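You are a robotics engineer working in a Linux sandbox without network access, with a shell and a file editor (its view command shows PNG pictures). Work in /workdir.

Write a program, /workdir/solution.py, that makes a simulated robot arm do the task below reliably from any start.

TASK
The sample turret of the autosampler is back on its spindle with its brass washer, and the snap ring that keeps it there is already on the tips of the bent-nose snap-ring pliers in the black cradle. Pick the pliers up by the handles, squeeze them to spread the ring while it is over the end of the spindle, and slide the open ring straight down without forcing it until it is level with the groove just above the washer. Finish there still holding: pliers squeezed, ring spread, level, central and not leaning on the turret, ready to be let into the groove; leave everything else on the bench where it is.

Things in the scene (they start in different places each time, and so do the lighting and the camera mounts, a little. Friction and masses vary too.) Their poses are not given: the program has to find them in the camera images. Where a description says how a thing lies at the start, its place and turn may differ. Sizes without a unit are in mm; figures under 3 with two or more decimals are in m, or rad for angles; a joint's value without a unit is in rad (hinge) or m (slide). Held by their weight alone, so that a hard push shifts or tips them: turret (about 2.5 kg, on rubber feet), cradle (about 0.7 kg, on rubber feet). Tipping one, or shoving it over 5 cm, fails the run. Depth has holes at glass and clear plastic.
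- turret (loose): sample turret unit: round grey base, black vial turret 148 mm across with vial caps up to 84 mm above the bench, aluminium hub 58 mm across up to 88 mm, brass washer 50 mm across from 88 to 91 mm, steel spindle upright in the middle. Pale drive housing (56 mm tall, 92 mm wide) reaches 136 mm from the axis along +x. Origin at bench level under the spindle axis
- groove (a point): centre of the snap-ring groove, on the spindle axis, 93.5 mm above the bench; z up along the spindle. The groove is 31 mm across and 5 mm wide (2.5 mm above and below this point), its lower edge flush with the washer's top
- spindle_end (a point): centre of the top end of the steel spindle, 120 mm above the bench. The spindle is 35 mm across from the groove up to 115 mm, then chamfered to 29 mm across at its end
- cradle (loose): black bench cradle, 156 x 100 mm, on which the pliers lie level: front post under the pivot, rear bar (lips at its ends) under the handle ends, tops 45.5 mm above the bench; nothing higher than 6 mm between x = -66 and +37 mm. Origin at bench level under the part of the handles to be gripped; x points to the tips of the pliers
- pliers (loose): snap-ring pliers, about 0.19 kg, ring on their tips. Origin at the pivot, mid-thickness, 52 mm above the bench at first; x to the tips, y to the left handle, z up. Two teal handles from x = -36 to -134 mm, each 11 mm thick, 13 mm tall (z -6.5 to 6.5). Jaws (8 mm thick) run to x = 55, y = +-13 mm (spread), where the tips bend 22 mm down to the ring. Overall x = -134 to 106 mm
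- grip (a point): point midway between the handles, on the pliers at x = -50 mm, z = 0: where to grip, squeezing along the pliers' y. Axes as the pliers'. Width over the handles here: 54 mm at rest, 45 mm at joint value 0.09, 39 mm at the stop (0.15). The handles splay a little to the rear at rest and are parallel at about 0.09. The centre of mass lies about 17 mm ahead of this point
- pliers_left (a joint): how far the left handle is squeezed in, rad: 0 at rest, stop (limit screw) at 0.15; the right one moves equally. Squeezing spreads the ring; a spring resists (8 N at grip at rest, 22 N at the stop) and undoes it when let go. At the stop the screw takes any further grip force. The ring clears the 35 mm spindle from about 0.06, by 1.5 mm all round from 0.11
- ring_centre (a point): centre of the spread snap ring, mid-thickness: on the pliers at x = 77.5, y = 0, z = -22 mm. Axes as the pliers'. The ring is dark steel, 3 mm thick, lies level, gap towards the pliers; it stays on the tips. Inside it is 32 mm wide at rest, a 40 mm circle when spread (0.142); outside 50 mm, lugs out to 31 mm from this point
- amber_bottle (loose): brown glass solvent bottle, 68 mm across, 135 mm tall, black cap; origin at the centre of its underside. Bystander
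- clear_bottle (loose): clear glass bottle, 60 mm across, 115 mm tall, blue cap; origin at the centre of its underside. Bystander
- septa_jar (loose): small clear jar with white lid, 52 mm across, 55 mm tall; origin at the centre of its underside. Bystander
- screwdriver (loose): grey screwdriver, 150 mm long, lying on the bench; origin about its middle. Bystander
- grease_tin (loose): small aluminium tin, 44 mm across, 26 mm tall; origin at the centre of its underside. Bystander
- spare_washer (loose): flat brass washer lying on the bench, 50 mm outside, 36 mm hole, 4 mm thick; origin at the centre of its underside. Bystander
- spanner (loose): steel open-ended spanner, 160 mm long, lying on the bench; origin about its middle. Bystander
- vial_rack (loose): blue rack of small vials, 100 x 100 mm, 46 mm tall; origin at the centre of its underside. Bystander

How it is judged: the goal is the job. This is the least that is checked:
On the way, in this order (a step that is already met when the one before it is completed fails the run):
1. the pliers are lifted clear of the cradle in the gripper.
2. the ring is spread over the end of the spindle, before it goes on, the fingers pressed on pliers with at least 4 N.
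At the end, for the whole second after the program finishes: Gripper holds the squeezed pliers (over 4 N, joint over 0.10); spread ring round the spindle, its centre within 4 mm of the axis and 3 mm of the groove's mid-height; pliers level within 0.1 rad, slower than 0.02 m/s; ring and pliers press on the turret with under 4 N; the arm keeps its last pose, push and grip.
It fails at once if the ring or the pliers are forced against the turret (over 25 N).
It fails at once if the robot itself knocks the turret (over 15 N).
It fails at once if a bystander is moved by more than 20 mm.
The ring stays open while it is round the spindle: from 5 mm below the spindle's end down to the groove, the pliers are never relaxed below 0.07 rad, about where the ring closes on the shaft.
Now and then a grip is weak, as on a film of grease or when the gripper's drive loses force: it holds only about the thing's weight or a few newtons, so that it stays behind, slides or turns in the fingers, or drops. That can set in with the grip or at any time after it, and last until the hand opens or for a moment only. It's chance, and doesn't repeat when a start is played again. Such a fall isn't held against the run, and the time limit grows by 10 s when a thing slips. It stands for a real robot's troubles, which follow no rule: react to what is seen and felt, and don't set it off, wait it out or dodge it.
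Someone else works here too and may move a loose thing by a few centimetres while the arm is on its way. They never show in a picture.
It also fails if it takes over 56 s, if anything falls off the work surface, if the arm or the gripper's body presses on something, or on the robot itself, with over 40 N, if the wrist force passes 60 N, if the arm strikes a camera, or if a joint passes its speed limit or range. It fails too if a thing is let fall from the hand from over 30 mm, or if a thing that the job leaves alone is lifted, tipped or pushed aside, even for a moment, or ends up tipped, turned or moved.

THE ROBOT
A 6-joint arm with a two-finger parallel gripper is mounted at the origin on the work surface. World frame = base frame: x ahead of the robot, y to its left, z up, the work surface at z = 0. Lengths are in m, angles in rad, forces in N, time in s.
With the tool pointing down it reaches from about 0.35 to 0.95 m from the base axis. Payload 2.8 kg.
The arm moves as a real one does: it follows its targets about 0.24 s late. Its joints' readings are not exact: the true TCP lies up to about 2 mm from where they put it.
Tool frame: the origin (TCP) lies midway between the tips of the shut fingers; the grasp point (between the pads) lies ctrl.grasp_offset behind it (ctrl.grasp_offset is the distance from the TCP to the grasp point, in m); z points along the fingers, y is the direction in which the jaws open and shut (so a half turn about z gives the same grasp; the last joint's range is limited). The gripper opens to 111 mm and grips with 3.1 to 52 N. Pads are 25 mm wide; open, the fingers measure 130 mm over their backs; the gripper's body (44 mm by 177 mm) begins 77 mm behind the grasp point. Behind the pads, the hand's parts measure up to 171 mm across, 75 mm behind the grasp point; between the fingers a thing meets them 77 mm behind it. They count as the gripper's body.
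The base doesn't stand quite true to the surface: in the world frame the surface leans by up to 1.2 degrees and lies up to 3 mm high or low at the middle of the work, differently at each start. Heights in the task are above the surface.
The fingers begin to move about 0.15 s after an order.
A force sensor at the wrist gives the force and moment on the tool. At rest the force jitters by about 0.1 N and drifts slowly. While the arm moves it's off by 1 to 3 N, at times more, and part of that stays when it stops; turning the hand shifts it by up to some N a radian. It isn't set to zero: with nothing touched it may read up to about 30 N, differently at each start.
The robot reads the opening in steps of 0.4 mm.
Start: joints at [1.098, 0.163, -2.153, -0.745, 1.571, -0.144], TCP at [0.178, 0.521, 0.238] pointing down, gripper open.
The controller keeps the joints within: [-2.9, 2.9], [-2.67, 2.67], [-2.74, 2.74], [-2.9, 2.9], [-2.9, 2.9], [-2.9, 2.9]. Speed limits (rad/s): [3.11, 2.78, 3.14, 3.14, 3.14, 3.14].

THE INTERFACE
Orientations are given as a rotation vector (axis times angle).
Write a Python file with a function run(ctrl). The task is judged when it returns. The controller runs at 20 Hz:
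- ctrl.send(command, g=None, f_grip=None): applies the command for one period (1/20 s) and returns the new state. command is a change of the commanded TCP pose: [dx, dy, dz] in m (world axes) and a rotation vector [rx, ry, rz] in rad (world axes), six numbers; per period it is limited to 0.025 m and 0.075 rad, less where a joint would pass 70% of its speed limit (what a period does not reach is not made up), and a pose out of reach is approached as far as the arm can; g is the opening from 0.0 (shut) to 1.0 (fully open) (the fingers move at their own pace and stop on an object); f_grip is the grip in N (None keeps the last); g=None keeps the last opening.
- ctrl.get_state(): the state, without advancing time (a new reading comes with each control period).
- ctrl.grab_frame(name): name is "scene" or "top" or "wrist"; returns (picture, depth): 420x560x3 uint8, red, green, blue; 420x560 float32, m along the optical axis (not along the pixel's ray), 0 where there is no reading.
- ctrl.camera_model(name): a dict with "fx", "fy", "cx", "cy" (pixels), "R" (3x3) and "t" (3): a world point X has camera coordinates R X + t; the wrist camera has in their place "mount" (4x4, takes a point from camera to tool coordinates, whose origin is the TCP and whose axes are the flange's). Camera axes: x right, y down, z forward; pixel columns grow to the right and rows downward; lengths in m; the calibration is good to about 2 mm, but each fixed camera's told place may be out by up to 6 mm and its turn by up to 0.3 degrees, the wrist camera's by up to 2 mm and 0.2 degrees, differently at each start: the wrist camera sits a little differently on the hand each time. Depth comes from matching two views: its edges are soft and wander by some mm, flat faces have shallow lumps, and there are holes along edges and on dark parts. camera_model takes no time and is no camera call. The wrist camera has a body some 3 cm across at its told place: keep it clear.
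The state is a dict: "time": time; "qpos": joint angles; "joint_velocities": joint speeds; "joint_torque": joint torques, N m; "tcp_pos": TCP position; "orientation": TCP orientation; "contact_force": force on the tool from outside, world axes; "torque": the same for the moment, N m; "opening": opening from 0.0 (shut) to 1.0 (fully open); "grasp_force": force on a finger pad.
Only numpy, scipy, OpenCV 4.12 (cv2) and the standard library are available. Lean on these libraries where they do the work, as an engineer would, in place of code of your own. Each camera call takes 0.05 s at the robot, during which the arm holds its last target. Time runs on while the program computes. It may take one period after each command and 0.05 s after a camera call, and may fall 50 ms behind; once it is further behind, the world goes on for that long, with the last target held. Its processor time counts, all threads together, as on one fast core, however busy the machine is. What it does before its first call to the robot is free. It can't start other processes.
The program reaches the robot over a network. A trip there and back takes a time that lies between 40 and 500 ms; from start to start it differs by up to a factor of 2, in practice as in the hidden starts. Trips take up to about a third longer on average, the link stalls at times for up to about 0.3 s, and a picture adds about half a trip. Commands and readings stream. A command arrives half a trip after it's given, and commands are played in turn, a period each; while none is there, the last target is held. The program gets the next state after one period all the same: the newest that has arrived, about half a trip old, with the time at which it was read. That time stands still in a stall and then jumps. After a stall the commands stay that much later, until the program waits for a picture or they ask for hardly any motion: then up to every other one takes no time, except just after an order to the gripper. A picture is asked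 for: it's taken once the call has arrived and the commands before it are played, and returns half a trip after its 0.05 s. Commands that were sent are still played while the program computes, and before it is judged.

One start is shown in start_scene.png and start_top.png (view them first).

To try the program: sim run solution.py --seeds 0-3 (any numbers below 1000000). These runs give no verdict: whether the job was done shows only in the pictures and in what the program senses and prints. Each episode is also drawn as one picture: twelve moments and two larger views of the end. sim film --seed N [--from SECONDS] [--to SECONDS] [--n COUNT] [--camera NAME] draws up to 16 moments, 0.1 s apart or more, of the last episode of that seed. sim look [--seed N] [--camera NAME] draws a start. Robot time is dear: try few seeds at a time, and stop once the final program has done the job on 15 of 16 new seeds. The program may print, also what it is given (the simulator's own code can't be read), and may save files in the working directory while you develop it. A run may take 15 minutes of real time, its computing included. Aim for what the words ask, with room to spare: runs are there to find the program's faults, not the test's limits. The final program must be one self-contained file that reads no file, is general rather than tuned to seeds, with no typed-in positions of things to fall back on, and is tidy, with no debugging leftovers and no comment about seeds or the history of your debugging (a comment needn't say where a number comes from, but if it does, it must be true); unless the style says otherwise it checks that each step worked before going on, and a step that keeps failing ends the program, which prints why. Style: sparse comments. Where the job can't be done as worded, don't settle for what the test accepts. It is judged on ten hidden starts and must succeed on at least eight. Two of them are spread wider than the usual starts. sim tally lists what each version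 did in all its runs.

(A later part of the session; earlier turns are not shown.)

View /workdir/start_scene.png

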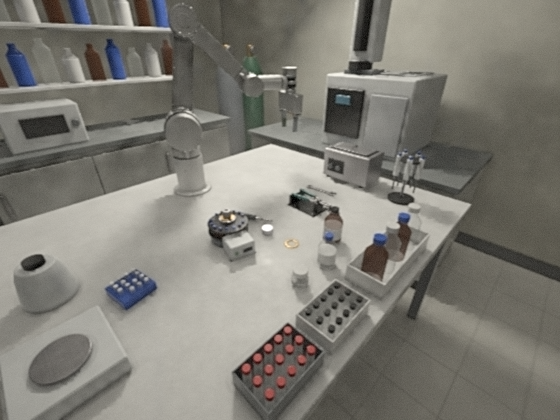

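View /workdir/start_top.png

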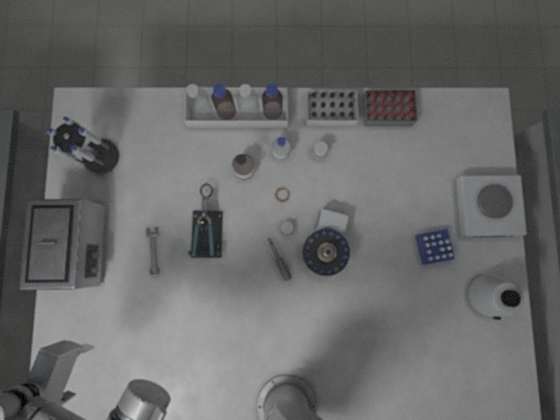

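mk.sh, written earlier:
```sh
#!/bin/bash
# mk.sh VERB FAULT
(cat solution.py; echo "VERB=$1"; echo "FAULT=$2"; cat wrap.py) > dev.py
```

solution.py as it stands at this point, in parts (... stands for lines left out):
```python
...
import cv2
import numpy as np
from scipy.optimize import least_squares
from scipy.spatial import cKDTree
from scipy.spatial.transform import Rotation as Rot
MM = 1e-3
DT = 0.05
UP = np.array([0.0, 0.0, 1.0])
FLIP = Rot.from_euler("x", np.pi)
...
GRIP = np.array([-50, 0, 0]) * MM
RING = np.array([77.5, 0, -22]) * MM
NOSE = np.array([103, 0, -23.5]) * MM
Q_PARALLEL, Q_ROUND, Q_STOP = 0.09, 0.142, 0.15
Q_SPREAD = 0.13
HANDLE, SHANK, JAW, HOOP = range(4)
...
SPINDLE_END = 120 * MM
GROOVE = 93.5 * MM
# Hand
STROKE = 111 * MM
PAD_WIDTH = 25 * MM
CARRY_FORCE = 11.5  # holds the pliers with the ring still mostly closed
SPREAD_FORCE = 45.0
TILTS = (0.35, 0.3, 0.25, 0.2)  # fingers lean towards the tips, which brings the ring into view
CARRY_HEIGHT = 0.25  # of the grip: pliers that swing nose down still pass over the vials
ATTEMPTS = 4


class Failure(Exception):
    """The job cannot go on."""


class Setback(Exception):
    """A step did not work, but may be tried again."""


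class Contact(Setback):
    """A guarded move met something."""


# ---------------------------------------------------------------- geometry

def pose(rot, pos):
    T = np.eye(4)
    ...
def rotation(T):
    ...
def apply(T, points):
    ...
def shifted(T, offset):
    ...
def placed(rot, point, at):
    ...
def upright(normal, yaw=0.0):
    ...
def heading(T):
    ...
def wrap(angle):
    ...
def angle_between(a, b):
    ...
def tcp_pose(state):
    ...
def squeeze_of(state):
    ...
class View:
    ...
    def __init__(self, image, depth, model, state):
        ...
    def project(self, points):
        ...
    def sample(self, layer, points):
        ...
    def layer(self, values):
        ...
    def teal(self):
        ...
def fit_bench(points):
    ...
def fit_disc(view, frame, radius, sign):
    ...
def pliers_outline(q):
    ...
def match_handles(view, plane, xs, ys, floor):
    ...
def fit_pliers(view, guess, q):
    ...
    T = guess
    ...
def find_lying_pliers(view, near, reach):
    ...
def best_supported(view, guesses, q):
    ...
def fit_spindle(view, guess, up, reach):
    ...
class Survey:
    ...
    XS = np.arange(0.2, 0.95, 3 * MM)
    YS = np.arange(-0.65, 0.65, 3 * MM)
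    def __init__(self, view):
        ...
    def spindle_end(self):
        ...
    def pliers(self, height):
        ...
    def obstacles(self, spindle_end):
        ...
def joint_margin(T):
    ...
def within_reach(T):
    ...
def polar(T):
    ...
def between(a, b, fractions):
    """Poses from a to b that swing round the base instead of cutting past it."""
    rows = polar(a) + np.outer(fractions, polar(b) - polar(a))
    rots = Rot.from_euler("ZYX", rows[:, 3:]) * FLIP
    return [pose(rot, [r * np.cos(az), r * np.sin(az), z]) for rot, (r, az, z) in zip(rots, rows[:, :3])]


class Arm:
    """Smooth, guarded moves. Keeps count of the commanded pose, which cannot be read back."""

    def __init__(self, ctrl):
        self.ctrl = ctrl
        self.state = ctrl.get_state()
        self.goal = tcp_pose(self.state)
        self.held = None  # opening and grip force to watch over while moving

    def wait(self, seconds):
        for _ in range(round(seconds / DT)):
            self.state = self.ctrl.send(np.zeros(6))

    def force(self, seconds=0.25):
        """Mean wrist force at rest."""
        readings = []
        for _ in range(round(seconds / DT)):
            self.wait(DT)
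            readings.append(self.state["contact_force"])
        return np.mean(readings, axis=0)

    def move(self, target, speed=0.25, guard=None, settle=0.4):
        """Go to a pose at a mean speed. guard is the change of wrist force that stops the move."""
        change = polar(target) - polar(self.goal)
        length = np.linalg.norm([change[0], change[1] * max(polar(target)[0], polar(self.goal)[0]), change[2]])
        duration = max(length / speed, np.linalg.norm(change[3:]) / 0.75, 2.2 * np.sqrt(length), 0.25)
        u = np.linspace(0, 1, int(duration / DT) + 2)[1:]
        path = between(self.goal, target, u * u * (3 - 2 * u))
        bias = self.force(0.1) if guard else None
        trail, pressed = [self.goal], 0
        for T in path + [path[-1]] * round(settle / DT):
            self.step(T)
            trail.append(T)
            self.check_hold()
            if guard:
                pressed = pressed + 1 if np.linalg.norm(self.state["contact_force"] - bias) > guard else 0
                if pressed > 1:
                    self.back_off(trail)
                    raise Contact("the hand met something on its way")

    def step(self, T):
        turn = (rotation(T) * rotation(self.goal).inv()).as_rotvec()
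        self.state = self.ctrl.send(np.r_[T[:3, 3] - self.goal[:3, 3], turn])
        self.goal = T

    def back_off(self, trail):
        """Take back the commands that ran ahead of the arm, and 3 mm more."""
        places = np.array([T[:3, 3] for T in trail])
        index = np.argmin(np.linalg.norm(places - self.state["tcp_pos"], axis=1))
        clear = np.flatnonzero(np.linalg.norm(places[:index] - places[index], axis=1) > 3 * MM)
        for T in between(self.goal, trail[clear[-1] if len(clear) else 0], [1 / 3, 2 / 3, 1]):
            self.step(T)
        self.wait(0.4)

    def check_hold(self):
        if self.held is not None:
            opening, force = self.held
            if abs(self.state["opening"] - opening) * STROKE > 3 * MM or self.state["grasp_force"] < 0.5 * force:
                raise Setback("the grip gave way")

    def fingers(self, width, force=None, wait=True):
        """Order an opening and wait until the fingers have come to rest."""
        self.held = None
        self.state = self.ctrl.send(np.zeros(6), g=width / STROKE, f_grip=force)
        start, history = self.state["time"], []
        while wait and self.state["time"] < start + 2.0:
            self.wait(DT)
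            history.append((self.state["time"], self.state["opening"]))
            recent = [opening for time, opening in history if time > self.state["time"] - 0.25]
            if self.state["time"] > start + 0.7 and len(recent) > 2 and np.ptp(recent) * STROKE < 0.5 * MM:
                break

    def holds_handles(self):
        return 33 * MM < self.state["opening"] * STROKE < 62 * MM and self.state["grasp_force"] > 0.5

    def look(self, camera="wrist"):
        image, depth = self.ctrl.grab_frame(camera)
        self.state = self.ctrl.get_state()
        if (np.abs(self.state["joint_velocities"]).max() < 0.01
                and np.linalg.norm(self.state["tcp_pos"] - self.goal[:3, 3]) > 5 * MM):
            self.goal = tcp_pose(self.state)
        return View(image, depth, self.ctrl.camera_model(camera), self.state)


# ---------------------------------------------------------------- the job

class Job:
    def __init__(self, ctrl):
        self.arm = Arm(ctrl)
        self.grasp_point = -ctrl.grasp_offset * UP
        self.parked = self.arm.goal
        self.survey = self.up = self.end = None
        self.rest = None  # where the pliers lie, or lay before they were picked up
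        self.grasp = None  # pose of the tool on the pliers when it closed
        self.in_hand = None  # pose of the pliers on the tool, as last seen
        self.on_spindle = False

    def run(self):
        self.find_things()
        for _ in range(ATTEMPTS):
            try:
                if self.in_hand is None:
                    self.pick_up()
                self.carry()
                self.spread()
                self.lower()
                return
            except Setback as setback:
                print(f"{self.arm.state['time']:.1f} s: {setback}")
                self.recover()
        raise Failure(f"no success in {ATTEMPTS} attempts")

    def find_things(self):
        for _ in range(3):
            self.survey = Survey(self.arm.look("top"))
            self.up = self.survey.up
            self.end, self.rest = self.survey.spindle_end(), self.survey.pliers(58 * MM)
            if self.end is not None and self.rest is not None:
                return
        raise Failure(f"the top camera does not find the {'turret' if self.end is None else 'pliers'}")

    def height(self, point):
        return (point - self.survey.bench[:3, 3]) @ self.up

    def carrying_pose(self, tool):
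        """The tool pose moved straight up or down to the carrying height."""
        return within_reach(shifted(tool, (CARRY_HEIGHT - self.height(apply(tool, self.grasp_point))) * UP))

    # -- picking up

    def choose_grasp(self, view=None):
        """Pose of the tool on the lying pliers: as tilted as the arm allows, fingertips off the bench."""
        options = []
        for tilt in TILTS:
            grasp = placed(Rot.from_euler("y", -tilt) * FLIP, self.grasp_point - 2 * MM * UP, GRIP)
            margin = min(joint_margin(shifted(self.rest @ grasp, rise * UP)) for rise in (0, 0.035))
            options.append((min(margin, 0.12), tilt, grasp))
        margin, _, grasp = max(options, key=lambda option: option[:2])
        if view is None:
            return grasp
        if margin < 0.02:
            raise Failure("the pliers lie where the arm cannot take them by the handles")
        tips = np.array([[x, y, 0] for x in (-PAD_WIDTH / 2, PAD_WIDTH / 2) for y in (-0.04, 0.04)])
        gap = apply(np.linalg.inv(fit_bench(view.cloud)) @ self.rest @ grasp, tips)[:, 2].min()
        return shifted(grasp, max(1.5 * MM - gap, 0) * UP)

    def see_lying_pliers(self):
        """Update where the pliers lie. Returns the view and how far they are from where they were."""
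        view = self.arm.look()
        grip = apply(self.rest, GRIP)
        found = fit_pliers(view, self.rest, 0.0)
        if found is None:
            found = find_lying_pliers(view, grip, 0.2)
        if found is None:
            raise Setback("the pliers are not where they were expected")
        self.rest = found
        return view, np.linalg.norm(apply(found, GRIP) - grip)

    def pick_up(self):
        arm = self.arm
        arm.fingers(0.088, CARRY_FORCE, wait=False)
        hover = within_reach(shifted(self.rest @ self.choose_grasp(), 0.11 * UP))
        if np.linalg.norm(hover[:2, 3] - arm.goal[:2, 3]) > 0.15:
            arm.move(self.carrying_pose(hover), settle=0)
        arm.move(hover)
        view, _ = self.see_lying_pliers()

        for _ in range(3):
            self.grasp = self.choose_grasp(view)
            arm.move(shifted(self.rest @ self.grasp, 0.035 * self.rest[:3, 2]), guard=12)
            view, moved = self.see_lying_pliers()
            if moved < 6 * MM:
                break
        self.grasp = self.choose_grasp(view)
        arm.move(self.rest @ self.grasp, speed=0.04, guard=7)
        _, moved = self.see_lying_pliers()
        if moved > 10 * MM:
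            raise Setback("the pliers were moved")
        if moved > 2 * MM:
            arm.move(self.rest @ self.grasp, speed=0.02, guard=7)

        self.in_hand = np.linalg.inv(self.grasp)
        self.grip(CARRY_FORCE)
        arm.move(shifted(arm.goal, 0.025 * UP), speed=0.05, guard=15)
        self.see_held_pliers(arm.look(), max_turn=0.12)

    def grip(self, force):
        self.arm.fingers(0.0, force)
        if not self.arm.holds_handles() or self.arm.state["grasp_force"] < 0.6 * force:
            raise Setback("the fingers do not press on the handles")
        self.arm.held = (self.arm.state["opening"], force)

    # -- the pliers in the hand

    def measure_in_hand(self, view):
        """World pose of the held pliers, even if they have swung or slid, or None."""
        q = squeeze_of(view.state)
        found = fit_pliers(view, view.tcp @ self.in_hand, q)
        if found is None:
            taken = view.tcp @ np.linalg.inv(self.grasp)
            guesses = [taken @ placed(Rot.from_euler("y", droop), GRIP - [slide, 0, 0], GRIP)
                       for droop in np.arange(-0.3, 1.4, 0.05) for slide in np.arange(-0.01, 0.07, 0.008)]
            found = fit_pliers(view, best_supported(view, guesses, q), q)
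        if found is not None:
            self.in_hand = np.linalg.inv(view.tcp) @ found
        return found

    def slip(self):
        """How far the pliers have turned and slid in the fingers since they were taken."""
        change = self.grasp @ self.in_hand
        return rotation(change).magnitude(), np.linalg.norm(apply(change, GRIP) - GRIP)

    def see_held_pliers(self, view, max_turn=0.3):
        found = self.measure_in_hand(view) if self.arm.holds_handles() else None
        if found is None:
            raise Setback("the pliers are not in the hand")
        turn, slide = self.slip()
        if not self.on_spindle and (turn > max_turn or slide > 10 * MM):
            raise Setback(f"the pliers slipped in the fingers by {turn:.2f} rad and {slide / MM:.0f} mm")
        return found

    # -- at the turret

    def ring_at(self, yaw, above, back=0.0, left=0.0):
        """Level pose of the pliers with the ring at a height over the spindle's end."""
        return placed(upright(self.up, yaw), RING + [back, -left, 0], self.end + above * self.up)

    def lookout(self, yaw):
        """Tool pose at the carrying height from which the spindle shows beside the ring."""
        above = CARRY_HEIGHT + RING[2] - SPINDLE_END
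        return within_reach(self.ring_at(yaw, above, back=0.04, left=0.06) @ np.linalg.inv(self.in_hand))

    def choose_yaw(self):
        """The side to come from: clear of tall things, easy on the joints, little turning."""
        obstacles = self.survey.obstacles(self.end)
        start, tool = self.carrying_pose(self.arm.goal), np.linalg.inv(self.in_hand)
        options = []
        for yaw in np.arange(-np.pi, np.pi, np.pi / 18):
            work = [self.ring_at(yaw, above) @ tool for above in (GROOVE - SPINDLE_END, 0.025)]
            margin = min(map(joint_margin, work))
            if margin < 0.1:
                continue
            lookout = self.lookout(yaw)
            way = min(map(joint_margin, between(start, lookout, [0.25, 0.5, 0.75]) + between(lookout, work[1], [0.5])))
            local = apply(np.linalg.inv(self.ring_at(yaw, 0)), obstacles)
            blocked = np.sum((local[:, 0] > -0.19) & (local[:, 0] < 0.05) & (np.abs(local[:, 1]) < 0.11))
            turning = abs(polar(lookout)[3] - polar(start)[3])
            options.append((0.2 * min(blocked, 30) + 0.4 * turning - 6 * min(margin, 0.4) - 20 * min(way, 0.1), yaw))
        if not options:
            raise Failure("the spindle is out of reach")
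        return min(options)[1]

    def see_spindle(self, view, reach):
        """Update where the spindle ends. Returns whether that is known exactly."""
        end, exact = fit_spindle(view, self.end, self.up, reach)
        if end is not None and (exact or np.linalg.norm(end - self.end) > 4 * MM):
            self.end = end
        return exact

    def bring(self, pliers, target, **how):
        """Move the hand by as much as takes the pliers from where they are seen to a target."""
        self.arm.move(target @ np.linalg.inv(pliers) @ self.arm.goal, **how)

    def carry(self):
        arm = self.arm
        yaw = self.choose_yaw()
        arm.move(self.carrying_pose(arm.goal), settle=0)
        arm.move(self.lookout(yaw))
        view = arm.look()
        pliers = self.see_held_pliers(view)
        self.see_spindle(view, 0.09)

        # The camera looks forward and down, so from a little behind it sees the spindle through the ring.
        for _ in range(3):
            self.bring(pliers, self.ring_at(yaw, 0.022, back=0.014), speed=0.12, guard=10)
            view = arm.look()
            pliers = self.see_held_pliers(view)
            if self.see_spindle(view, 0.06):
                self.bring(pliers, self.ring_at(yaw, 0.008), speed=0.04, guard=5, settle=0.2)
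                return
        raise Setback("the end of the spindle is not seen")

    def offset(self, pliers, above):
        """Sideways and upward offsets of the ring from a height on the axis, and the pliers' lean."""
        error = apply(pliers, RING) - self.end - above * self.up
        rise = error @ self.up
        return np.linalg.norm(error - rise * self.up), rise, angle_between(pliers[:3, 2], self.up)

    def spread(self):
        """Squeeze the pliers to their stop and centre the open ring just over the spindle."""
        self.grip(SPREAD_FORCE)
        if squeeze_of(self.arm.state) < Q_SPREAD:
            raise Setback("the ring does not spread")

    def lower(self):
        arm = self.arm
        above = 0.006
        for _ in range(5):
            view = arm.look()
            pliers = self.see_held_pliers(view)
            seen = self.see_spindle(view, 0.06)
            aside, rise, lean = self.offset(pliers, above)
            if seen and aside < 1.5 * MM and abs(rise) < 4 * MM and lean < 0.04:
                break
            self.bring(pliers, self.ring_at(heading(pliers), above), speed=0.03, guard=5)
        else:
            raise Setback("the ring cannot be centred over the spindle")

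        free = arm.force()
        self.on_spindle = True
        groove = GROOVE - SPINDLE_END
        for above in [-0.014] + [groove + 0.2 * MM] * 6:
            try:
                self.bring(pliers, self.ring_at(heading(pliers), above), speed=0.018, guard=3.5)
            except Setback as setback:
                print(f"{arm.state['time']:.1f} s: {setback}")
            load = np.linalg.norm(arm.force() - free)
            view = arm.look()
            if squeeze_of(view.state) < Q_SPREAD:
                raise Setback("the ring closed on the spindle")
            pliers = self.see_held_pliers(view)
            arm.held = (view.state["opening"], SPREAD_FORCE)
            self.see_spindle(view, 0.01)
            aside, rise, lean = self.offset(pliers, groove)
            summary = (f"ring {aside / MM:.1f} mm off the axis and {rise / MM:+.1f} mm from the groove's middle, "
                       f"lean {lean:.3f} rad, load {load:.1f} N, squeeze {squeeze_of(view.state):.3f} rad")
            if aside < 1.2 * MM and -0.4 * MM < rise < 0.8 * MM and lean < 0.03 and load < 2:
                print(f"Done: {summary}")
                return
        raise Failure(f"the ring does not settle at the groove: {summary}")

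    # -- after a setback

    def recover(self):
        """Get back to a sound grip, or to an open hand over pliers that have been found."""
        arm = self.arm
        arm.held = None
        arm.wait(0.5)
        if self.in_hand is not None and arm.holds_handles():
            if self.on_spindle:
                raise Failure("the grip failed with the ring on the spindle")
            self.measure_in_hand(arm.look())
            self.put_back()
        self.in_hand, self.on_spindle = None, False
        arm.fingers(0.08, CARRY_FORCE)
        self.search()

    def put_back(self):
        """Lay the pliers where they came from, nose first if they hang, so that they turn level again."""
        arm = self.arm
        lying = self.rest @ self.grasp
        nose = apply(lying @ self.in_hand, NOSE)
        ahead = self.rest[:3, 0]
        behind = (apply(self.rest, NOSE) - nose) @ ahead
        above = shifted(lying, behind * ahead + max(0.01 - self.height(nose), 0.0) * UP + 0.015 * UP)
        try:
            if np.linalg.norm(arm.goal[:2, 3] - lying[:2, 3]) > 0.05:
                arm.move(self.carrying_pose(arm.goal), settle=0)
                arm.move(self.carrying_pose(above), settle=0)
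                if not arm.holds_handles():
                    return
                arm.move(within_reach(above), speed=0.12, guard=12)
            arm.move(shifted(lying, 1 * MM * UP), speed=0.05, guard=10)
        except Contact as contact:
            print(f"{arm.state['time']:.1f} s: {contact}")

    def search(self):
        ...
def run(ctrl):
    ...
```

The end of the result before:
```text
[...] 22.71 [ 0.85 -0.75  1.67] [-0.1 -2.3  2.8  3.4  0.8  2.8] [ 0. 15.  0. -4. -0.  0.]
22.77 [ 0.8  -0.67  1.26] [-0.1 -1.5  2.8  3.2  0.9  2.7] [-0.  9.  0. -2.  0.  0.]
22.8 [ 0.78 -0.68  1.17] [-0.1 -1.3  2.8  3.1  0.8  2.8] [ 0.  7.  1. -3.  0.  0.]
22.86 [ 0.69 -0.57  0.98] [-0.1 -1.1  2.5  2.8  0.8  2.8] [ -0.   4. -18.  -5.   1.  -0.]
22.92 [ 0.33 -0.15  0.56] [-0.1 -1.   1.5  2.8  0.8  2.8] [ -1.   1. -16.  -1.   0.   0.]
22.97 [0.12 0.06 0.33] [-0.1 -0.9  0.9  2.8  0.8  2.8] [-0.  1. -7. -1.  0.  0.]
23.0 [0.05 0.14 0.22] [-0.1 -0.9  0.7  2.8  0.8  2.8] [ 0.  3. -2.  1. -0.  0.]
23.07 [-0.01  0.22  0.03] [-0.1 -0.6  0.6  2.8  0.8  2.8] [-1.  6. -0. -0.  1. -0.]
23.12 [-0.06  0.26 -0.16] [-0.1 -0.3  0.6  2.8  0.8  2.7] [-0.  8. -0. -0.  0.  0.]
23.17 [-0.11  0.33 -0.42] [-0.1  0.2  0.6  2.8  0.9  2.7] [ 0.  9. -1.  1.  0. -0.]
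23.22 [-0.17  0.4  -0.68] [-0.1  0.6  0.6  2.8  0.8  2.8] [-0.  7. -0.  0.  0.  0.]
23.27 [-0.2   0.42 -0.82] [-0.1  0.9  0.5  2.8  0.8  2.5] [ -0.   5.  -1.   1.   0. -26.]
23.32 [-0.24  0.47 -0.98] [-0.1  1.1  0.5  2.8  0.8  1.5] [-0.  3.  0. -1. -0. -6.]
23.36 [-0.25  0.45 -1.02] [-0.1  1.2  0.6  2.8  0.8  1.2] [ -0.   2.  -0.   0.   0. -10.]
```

```bash
cd /workdir; cat solution.py > ex3.py; cat >> ex3.py <<'E'
np.set_printoptions(precision=2,suppress=True,linewidth=200)
def fk(q):
    Ry=lambda a:Rot.from_euler('y',a);Rz=lambda a:Rot.from_euler('z',a)
    R=Rz(q[0]);x=np.array([0,0,.2974])+R.apply([0,.0791,0])
    x=x+(R*Ry(q[1])).apply([0,0,.4162])+(R*Ry(q[1]-q[2])).apply([0,0,.3506])
    R=R*Ry(q[1]-q[2]+q[3]);x=x+R.apply([0,0,.2192])
    R=R*Rz(q[4]-np.pi/2)*Ry(np.pi/2)*Rz(q[5]+np.pi)
    return pose(R,x+R.apply([0,0,.2319]))
def run(ctrl):
    a=Arm(ctrl);q0=a.state['qpos'].copy();c=[0.];a.goal=fk(q0)
    def go(x,n=1,w=1.0,tr=False):
        T=[]
        for v in np.linspace(c[0],x,n+1)[1:]: a.step(fk(q0+v*1e-3));T.append((a.state['qpos'][0]-q0[0])*1e3)
        c[0]=x
        for i in range(int(w*20)): a.wait(DT);T.append((a.state['qpos'][0]-q0[0])*1e3)
        if w: print(x,n,(a.state['qpos']-q0)*1e3-x,np.array(T) if tr else '')
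    go(5,5);go(4.95);go(4.85);go(4.65);go(4.2);go(3.2);go(0,5)
    go(1,20,tr=True);go(3,20);go(2,1,0);go(3,1,tr=True);go(1,1,0);go(2,20,tr=True);go(0,1,0);go(.5,2,tr=True);go(.2,20);go(-5,10)
E
sim run ex3.py --seeds 4
```

```text
seed 4: ran (20.92 s)
  peaks (forces smoothed over 0.04 s; joint_speed as a share of its limit): {'wrist_N': 0.25, 'joint_speed': 0.01}
  printed:
    5 5 [-0.02 -0.51  0.6  -0.64 -0.06  0.01] 
    4.95 1 [ 0.01 -0.35  0.66 -0.53  0.01  0.02] 
    4.85 1 [ 0.14 -0.26  0.77 -0.42  0.11  0.14] 
    4.65 1 [ 0.34 -0.06  0.95 -0.2   0.3   0.33] 
    4.2 1 [0.76 0.36 1.41 0.23 0.76 0.41] 
    3.2 1 [ 1.26  0.87  1.84  1.24  0.01 -0.34] 
    0 5 [ 0.   -0.32  0.64 -0.53 -0.01 -0.01] 
    1 20 [-0.98 -1.36 -0.38 -1.51 -0.17 -0.27] [ 0.02 -0.02 -0.03  0.01 -0.02 -0.02 -0.02 -0.   -0.    0.    0.   -0.02  0.03 -0.03  0.01  0.01  0.03 -0.   -0.    0.02  0.02  0.02  0.02 -0.    0.01  0.01  0.01 -0.01  0.01  0.01 -0.    0.   -0.
     -0.01 -0.    0.02  0.02  0.03  0.01  0.02]
    3 20 [-0.01 -0.38  0.64 -0.55  0.33  0.44] 
    3 1 [-0.03 -0.43  0.61 -0.53  0.32  0.45] [2.99 3.01 2.99 2.98 3.   2.96 2.99 2.99 2.98 2.98 2.99 2.97 2.99 2.98 2.98 2.99 2.99 2.97 3.01 2.97 2.97]
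    2 20 [ 1.    0.55  1.61  0.47 -0.39 -0.21] [2.98 3.02 2.94 2.99 2.95 3.   2.97 2.98 2.97 2.99 3.   2.98 3.   2.98 2.96 2.97 2.98 2.99 2.97 2.96 2.99 2.96 2.96 2.98 2.99 2.96 2.97 3.01 2.99 3.   3.   2.98 2.99 2.97 2.97 2.95 3.   2.98 2.98
     3.  ]
    0.5 2 [-0.17 -0.75  0.61 -0.54  0.23 -0.2 ] [3.01 3.   2.87 2.27 1.4  0.91 0.53 0.37 0.33 0.3  0.34 0.34 0.32 0.32 0.35 0.32 0.35 0.32 0.31 0.32 0.31 0.33]
    0.2 20 [ 0.15 -0.44 -0.21 -1.69 -0.23  0.1 ] 
    -5 10 [ 0.02 -0.27  0.64 -0.55 -0.   -0.02] 
seed 4 drawn, picture: /workdir/pics/film_9_4.png
1 run
```

```bash
cd /workdir; python3 - <<'E'
s=open('solution.py').read()
def rep(a,b,n=1):
    global s
    assert s.count(a)>=1,a
    s=s.replace(a,b)
def between(a,b,new):
    global s
    i=s.index(a);j=s.index(b,i);s=s[:i]+new+s[j:]
rep('''class Contact(Setback):''','''class Slip(Setback):
    """The pliers are not held as they were."""


class Contact(Setback):''')
rep('raise Setback("the grip gave way")','raise Slip("the grip gave way")')
rep('raise Setback("the fingers do not','raise Slip("the fingers do not')
rep('raise Setback("the pliers are not in the hand")','raise Slip("the pliers are not in the hand")')
rep('raise Setback(f"the pliers slipped','raise Slip(f"the pliers slipped')
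rep('''        self.held = None  # opening''','''        self.lags = [np.zeros(3)]  # commanded less reached position, at each stop
        self.held = None  # opening''')
between('''        if (np.abs(self.state["joint_velocities"])''','''        return View(''','''        lag = self.goal[:3, 3] - self.state["tcp_pos"]
        if np.linalg.norm(lag) < 5 * MM:
            self.lags.append(lag)
        elif np.abs(self.state["joint_velocities"]).max() < 0.01:
            self.goal, self.lags = tcp_pose(self.state), [np.zeros(3)]
''')
between('    def bring(self','    # -- after a setback','''    def bring(self, target, **how):
        """Take the pliers to a pose. Joints stick on small errors, so corrections must not be added up."""
        self.arm.move(shifted(target @ np.linalg.inv(self.in_hand), np.median(self.arm.lags[-5:], axis=0)), **how)

    def carry(self):
        """Bring the ring to just over the end of the spindle."""
        arm = self.arm
        yaw = self.choose_yaw()
        arm.move(self.carrying_pose(arm.goal), settle=0)
        arm.move(self.lookout(yaw))
        view = arm.look()
        self.see_held_pliers(view)
        self.see_spindle(view, 0.09)

        # The camera looks forward and down, so from a little behind it sees the spindle through the ring.
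        for _ in range(3):
            self.bring(self.ring_at(yaw, 0.022, back=0.014), speed=0.12, guard=10)
            view = arm.look()
            self.see_held_pliers(view)
            if self.see_spindle(view, 0.07):
                self.bring(self.ring_at(yaw, HOVER), speed=0.04, guard=5, settle=0.2)
                return
        raise Setback("the end of the spindle is not seen")

    def spread(self):
        self.grip(SPREAD_FORCE)
        if squeeze_of(self.arm.state) < Q_SPREAD:
            raise Slip("the ring does not spread")

    def offset(self, pliers):
        """How far the ring is from the axis and over the spindle's end, and how much the pliers lean."""
        error = apply(pliers, RING) - self.end
        above = error @ self.up
        return np.linalg.norm(error - above * self.up), above, angle_between(pliers[:3, 2], self.up)

    def lower(self):
        """Centre the open ring and slide it down to the groove in two stages, looking before each move."""
        arm = self.arm
        groove = GROOVE - SPINDLE_END
        for _ in range(10):
            force = arm.force(0.2)
            view = arm.look()
            if squeeze_of(view.state) < Q_SPREAD:
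                raise Slip("the ring closed again")
            pliers = self.see_held_pliers(view)
            arm.held = (view.state["opening"], SPREAD_FORCE)
            seen = self.see_spindle(view, 0.07)
            aside, above, lean = self.offset(pliers)
            self.on_spindle = above < 0 and aside < 6 * MM
            if not self.on_spindle:
                free = force
            load = np.linalg.norm(force - free)
            summary = (f"ring {aside / MM:.1f} mm off the axis, {(above - groove) / MM:+.1f} mm from the groove's "
                       f"middle, lean {lean:.3f} rad, load {load:.1f} N, squeeze {squeeze_of(view.state):.3f} rad")
            central = aside < 1.5 * MM and lean < 0.03
            if central and -0.5 * MM < above - groove < 1.0 * MM and load < 2:
                print(f"Done: {summary}")
                return

            yaw = heading(pliers)
            if self.on_spindle:
                target = self.ring_at(yaw, groove + 0.2 * MM)
            elif above < HOVER - 4 * MM:
                target = shifted(pliers, (HOVER + 2 * MM - above) * self.up)
            elif central and seen:
                target = self.ring_at(yaw, groove / 2)
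                self.on_spindle = True
            else:
                target = self.ring_at(yaw, HOVER)
            try:
                self.bring(target, speed=0.02, guard=3.5, settle=0.25)
            except Setback as setback:
                self.report(setback)
        raise Failure(f"the ring does not settle at the groove: {summary}")

''')
rep('ATTEMPTS = 4','HOVER = 7 * MM  # of the ring over the spindle while it is spread and centred\nATTEMPTS = 4')
rep('''                print(f"{self.arm.state['time']:.1f} s: {setback}")
                self.recover()
        raise Failure(f"no success in {ATTEMPTS} attempts")
''','''                self.report(setback)
                self.recover(setback)
        raise Failure(f"no success in {ATTEMPTS} attempts")

    def report(self, setback):
        print(f"{self.arm.state['time']:.1f} s: {setback}")
''')
rep('''print(f"{arm.state['time']:.1f} s: {contact}")''','self.report(contact)')
rep('def recover(self):','def recover(self, setback):')
rep('''        arm.held = None
        arm.wait(0.5)
''','''        if self.in_hand is not None and not isinstance(setback, Slip):
            return
        arm.held = None
        arm.wait(0.5)
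''')
open('solution.py','w').write(s)
E
./mk.sh 1 None; sed -i "s/^    _tr(Job,'see_lying_pliers'.*/    pass/" dev.py; sim run dev.py --seeds 1,3-7 | grep -v "measure_in_hand (True, array(\[0.0[012]"
```

```text
seed 1: ran (26.69 s, 1.8 s of it while the program computed)
  peaks (forces smoothed over 0.04 s; joint_speed as a share of its limit): {'wrist_N': 2.63, 'joint_speed': 0.4}
  printed:
       9.5 choose_yaw 0.6981317007977275
       14.2 see_spindle (True, array([ 0.5856, -0.2254,  0.1204]))
       15.9 see_spindle (True, array([ 0.5866, -0.2246,  0.1202]))
       18.1 see_spindle (True, array([ 0.5861, -0.2247,  0.1206]))
       18.1 offset [2.6861 7.1141 7.6226]
       19.3 see_spindle (True, array([ 0.5863, -0.2251,  0.1216]))
       19.3 offset [1.6359 5.3833 1.971 ]
       20.5 see_spindle (True, array([ 0.5862, -0.2249,  0.1207]))
       20.5 offset [1.5404 7.1864 3.2317]
       21.6 see_spindle (True, array([ 0.5859, -0.2254,  0.1206]))
       21.6 offset [0.3526 8.603  1.8386]
       23.6 see_spindle (True, array([ 0.5862, -0.2248,  0.1205]))
       23.6 offset [  1.0125 -12.6612   2.6265]
       25.2 see_spindle (True, array([ 0.5862, -0.2248,  0.1206]))
       25.2 offset [  1.0044 -25.9581   4.2183]
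    Done: ring 1.0 mm off the axis, +0.5 mm from the groove's middle, lean 0.004 rad, load 0.3 N, squeeze 0.150 rad
    d/r50135.pkl min margin [1.8024 1.7794 0.287  1.0338 0.9752 1.275 ]
seed 3: ran (24.6 s, 1.6 s of it while the program computed)
  peaks (forces smoothed over 0.04 s; joint_speed as a share of its limit): {'wrist_N': 2.74, 'joint_speed': 0.5}; upsets: ['turret was moved 25 mm at 12.1 s']
  printed:
       9.2 choose_yaw 0.8726646259971602
       13.7 see_spindle (True, array([ 0.4774, -0.2213,  0.113 ]))
       15.4 see_spindle (True, array([ 0.4782, -0.2197,  0.1136]))
       17.5 see_spindle (True, array([ 0.4779, -0.2203,  0.1143]))
       17.5 offset [2.7164 6.8333 7.8983]
       18.6 see_spindle (True, array([ 0.4778, -0.2201,  0.1141]))
       18.6 offset [2.7089 5.1533 8.7101]
       19.7 see_spindle (True, array([ 0.4781, -0.2205,  0.1144]))
       19.7 offset [0.4683 7.1346 2.0994]
       21.6 see_spindle (True, array([ 0.478 , -0.2203,  0.1143]))
       21.6 offset [  0.8085 -12.792    1.9579]
       23.1 see_spindle (True, array([ 0.4781, -0.2203,  0.1145]))
       23.1 offset [  0.2224 -26.1909   1.7503]
    Done: ring 0.2 mm off the axis, +0.3 mm from the groove's middle, lean 0.002 rad, load 0.4 N, squeeze 0.150 rad
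    d/r60466.pkl min margin [1.7781 1.7023 0.1618 0.7816 0.9602 0.8585]
seed 4: ran (25.37 s, 1.64 s of it while the program computed)
  peaks (forces smoothed over 0.04 s; joint_speed as a share of its limit): {'wrist_N': 2.62, 'joint_speed': 0.37}
  printed:
       11.1 choose_yaw -0.5235987755983018
       15.5 see_spindle (True, array([0.6893, 0.1938, 0.1203]))
       17.2 see_spindle (True, array([0.6895, 0.1929, 0.1208]))
       19.3 see_spindle (True, array([0.6894, 0.1935, 0.1208]))
       19.3 offset [ 2.486   7.811  10.2659]
       20.5 see_spindle (True, array([0.6894, 0.1935, 0.1216]))
       20.5 offset [0.7594 6.231  1.828 ]
       22.3 see_spindle (True, array([0.689 , 0.1939, 0.1206]))
       22.3 offset [  0.7524 -11.2605   3.9439]
       23.9 see_spindle (True, array([0.6893, 0.1932, 0.1209]))
       23.9 offset [  1.2716 -26.586    5.0149]
    Done: ring 1.3 mm off the axis, -0.1 mm from the groove's middle, lean 0.005 rad, load 0.2 N, squeeze 0.150 rad
    d/r93158.pkl min margin [1.8024 1.6746 0.1931 0.6777 1.295  1.9077]
seed 5: ran (23.63 s, 1.56 s of it while the program computed)
  peaks (forces smoothed over 0.04 s; joint_speed as a share of its limit): {'wrist_N': 2.76, 'joint_speed': 0.24}
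  printed:
       9.8 choose_yaw -1.3962634015954656
       13.4 see_spindle (True, array([ 0.577 , -0.2152,  0.1161]))
       15.1 see_spindle (True, array([ 0.5768, -0.2147,  0.1155]))
       17.3 see_spindle (True, array([ 0.5773, -0.2147,  0.1166]))
       17.3 offset [ 2.2146  7.0997 12.4097]
       18.5 see_spindle (True, array([ 0.5771, -0.215 ,  0.1167]))
       18.5 offset [0.2343 7.0797 3.0603]
       20.5 see_spindle (True, array([ 0.5771, -0.2147,  0.1164]))
       20.5 offset [  0.554  -12.4422   1.9761]
       22.1 see_spindle (True, array([ 0.5773, -0.214 ,  0.1164]))
       22.1 offset [  0.4717 -26.3276   2.8118]
    Done: ring 0.5 mm off the axis, +0.2 mm from the groove's middle, lean 0.003 rad, load 0.2 N, squeeze 0.150 rad
    d/r68010.pkl min margin [1.8024 1.7827 0.4392 1.2519 1.3274 1.588 ]
seed 6: ran (25.01 s, 1.53 s of it while the program computed)
  peaks (forces smoothed over 0.04 s; joint_speed as a share of its limit): {'wrist_N': 2.77, 'joint_speed': 0.3}
  printed:
       11.0 choose_yaw -0.34906585039886906
       15.1 see_spindle (True, array([0.6225, 0.2212, 0.1248]))
       16.8 see_spindle (True, array([0.6227, 0.22  , 0.1246]))
       18.9 see_spindle (True, array([0.6228, 0.2208, 0.1253]))
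       18.9 offset [2.0955 6.8825 7.6078]
       20.1 see_spindle (True, array([0.6227, 0.2208, 0.1254]))
       20.1 offset [1.2776 7.1696 2.0105]
       22.0 see_spindle (True, array([0.6228, 0.2208, 0.1253]))
       22.0 offset [  0.5919 -12.1116   2.6907]
       23.5 see_spindle (True, array([0.6227, 0.2208, 0.1253]))
       23.5 offset [  1.0179 -26.4366   3.8037]
    Done: ring 1.0 mm off the axis, +0.1 mm from the groove's middle, lean 0.004 rad, load 0.2 N, squeeze 0.150 rad
    d/r15299.pkl min margin [1.8024 1.7331 0.3521 0.8907 1.2046 2.0144]
seed 7: ran (22.88 s, 1.54 s of it while the program computed)
  peaks (forces smoothed over 0.04 s; joint_speed as a share of its limit): {'wrist_N': 2.74, 'joint_speed': 0.41}
  printed:
       9.0 choose_yaw 0.6981317007977275
       13.0 see_spindle (True, array([ 0.5666, -0.1978,  0.1196]))
       14.7 see_spindle (True, array([ 0.5688, -0.1953,  0.1188]))
       16.9 see_spindle (True, array([ 0.5682, -0.1954,  0.1192]))
       16.9 offset [2.6498 7.3274 8.9537]
       18.0 see_spindle (True, array([ 0.5682, -0.1956,  0.1195]))
       18.0 offset [1.4549 5.3951 3.5022]
       19.8 see_spindle (True, array([ 0.5683, -0.1955,  0.1191]))
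       19.8 offset [  0.4237 -11.3187   2.032 ]
       21.4 see_spindle (True, array([ 0.5684, -0.1955,  0.1191]))
       21.4 offset [  0.8608 -25.7301   2.7745]
    Done: ring 0.9 mm off the axis, +0.8 mm from the groove's middle, lean 0.003 rad, load 0.4 N, squeeze 0.150 rad
    d/r19031.pkl min margin [1.8024 1.7037 0.244  0.8017 0.9388 1.2544]
seed 1 drawn, picture: /workdir/pics/film_15_1.png
seed 3 drawn, picture: /workdir/pics/film_15_3.png
seed 4 drawn, picture: /workdir/pics/film_15_4.png
seed 5 drawn, picture: /workdir/pics/film_15_5.png
seed 6 drawn, picture: /workdir/pics/film_15_6.png
seed 7 drawn, picture: /workdir/pics/film_15_7.png
6 run
```

View /workdir/pics/film_15_3.png

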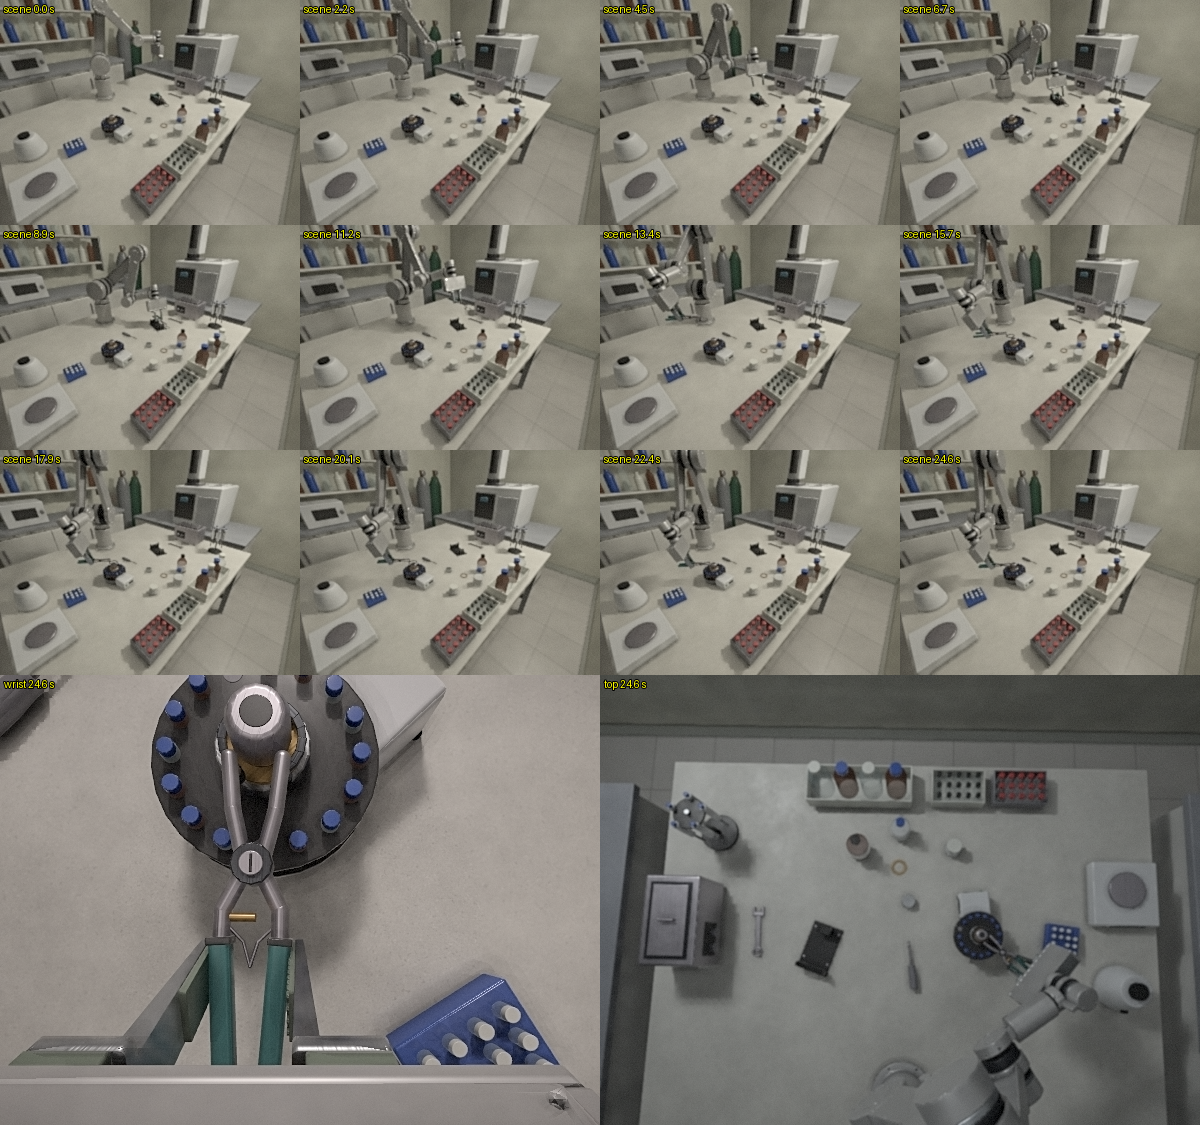

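```bash
cd /workdir; sed -i 's/guard=3.5, settle=0.25/guard=3.5, settle=0.45/' solution.py; F='grep -v -e "offset" -e "see_spindle (True"'; ./mk.sh 1 "(11.5,4.6,99,3.1)"; sim run dev.py --seeds 8-9 | eval $F;  ./mk.sh 1 "(11.5,4.6,.3,3.1)"; sim run dev.py --seeds 10 | eval $F
```

```text
seed 8: ran (53.04 s, 2.93 s of it while the program computed)
  peaks (forces smoothed over 0.04 s; joint_speed as a share of its limit): {'wrist_N': 2.76, 'joint_speed': 0.42}; upsets: ['turret was moved 16 mm at 36.1 s']
  printed:
       5.7 see_lying_pliers (array([ 0.5557, -0.1701,  0.0521]), array([-0.2758,  0.0033, -0.0025]), np.float64(3.1))
       7.2 see_lying_pliers (array([ 0.5555, -0.17  ,  0.0535]), array([-0.276 ,  0.0055, -0.0017]), np.float64(1.4))
       9.0 see_lying_pliers (array([ 0.5549, -0.1695,  0.0535]), array([-0.2741,  0.0081, -0.0001]), np.float64(0.8))
       11.4 measure_in_hand (True, array([0.0193, 0.0012]), 48.1)
       11.4 choose_yaw -1.0471975511966
    FAULT at 13.6833
    13.9 s: the grip gave way
       20.3 search (array([0.4434, 0.4289, 0.0252]), array([ 1.8326, -0.0006,  0.0068]))
       23.5 see_lying_pliers (array([0.4397, 0.4352, 0.0109]), array([ 1.8593, -0.0618, -0.0043]), np.float64(16.1))
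       25.1 see_lying_pliers (array([0.4401, 0.4374, 0.0125]), array([ 1.8696, -0.0643,  0.007 ]), np.float64(2.7))
       26.9 see_lying_pliers (array([0.4385, 0.4381, 0.0122]), array([ 1.8696, -0.0629,  0.0096]), np.float64(1.7))
       29.3 measure_in_hand (True, array([0.0156, 0.0031]), 48.5)
       29.3 choose_yaw 1.9198621771937567
       33.3 measure_in_hand (True, array([0.0166, 0.0015]), 48.5)
       35.1 measure_in_hand (True, array([0.0156, 0.0015]), 48.5)
       37.3 measure_in_hand (True, array([0.0091, 0.0035]), 38.6)
       39.2 measure_in_hand (True, array([0.0086, 0.0023]), 38.6)
       39.2 see_spindle (False, array([0.5499, 0.1805, 0.1197]))
       40.6 measure_in_hand (True, array([0.0086, 0.0036]), 38.6)
       40.6 see_spindle (False, array([0.5499, 0.1805, 0.1197]))
       42.1 measure_in_hand (True, array([0.0078, 0.0026]), 38.6)
       43.5 measure_in_hand (True, array([0.0089, 0.0061]), 38.6)
       44.9 measure_in_hand (True, array([0.0091, 0.0037]), 38.6)
       46.4 measure_in_hand (True, array([0.0096, 0.0034]), 38.6)
       47.8 measure_in_hand (True, array([0.0084, 0.0045]), 38.6)
       47.8 see_spindle (False, array([0.5498, 0.18  , 0.1197]))
       49.2 measure_in_hand (True, array([0.009 , 0.0032]), 38.6)
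       49.2 see_spindle (False, array([0.5498, 0.18  , 0.1197]))
       50.7 measure_in_hand (True, array([0.0078, 0.0035]), 38.6)
       50.7 see_spindle (False, array([0.5498, 0.18  , 0.1197]))
    Stopped: the ring does not settle at the groove: ring 0.3 mm off the axis, +34.1 mm from the groove's middle, lean 0.003 rad, load 0.0 N, squeeze 0.150 rad
    d/r48677.pkl min margin [1.8024 1.7024 0.3604 0.8491 0.9211 0.6644]
seed 9: ran (21.67 s, 1.22 s of it while the program computed)
  peaks (forces smoothed over 0.04 s; joint_speed as a share of its limit): {'wrist_N': 2.69, 'joint_speed': 0.4}
  printed:
       3.8 see_lying_pliers (array([0.5016, 0.2432, 0.0515]), array([ 0.1693,  0.0134, -0.0021]), np.float64(4.2))
       5.2 see_lying_pliers (array([0.5017, 0.2435, 0.0524]), array([ 0.1682,  0.0107, -0.0015]), np.float64(1.0))
       6.8 see_lying_pliers (array([0.501 , 0.2434, 0.0522]), array([ 0.1693,  0.0125, -0.0018]), np.float64(0.8))
       9.0 measure_in_hand (True, array([0.0195, 0.0015]), 48.1)
       9.0 choose_yaw 1.047197551196593
    FAULT at 11.5417
    11.6 s: the grip gave way
       14.3 search (array([ 0.5094, -0.0349,  0.0064]), array([ 3.1244, -0.011 ,  0.0077]))
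       20.2 see_lying_pliers (array([ 0.5064, -0.0335,  0.0068]), array([ 3.1255, -0.0149,  0.0084]), np.float64(3.3))
    Stopped: the pliers lie where the arm cannot take them by the handles
    d/r58093.pkl min margin [1.8024 1.6925 0.1754 0.7922 1.0089 0.0017]
seed 8 drawn, picture: /workdir/pics/film_17_8.png
seed 9 drawn, picture: /workdir/pics/film_17_9.png
2 run
seed 10: ran (44.03 s, 2.42 s of it while the program computed)
  peaks (forces smoothed over 0.04 s; joint_speed as a share of its limit): {'wrist_N': 4.52, 'joint_speed': 0.3}
  printed:
       6.3 see_lying_pliers (array([ 0.5818, -0.2664,  0.0487]), array([0.5663, 0.0115, 0.0134]), np.float64(6.6))
       7.6 see_lying_pliers (array([ 0.5825, -0.266 ,  0.0508]), array([0.5672, 0.0108, 0.0173]), np.float64(2.2))
       9.2 see_lying_pliers (array([ 0.5822, -0.2665,  0.051 ]), array([0.5669, 0.0105, 0.0189]), np.float64(0.5))
       11.3 measure_in_hand (True, array([0.0213, 0.0017]), 48.1)
       11.3 choose_yaw 1.2217304763960257
    FAULT at 13.925
    14.1 s: the grip gave way
       20.2 search (array([ 0.4788, -0.1699,  0.0206]), array([ 1.5707, -0.0112,  0.0149]))
       25.6 see_lying_pliers (array([ 0.4724, -0.1677,  0.0129]), array([ 1.5883, -0.0746,  0.0011]), np.float64(10.2))
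       27.1 see_lying_pliers (array([ 0.4745, -0.1677,  0.0142]), array([ 1.6128, -0.0961,  0.0178]), np.float64(2.4))
       28.8 see_lying_pliers (array([ 0.4744, -0.1673,  0.014 ]), array([ 1.6136, -0.0968,  0.0213]), np.float64(0.4))
       31.0 measure_in_hand (True, array([0.0223, 0.002 ]), 48.1)
       31.0 choose_yaw 1.5707963267948912
       33.7 measure_in_hand (True, array([0.0176, 0.002 ]), 48.1)
       35.4 measure_in_hand (True, array([0.0167, 0.0019]), 48.1)
       37.4 measure_in_hand (True, array([0.0114, 0.0037]), 38.6)
       38.8 measure_in_hand (True, array([0.0116, 0.0037]), 38.6)
       40.8 measure_in_hand (True, array([0.0107, 0.0037]), 38.6)
       42.5 measure_in_hand (True, array([0.0108, 0.0037]), 38.6)
    Done: ring 0.7 mm off the axis, +0.4 mm from the groove's middle, lean 0.002 rad, load 0.3 N, squeeze 0.150 rad
    d/r46550.pkl min margin [1.8024 1.8366 0.3335 1.4443 0.9559 0.5954]
seed 10 drawn, picture: /workdir/pics/film_18_10.png
1 run
```

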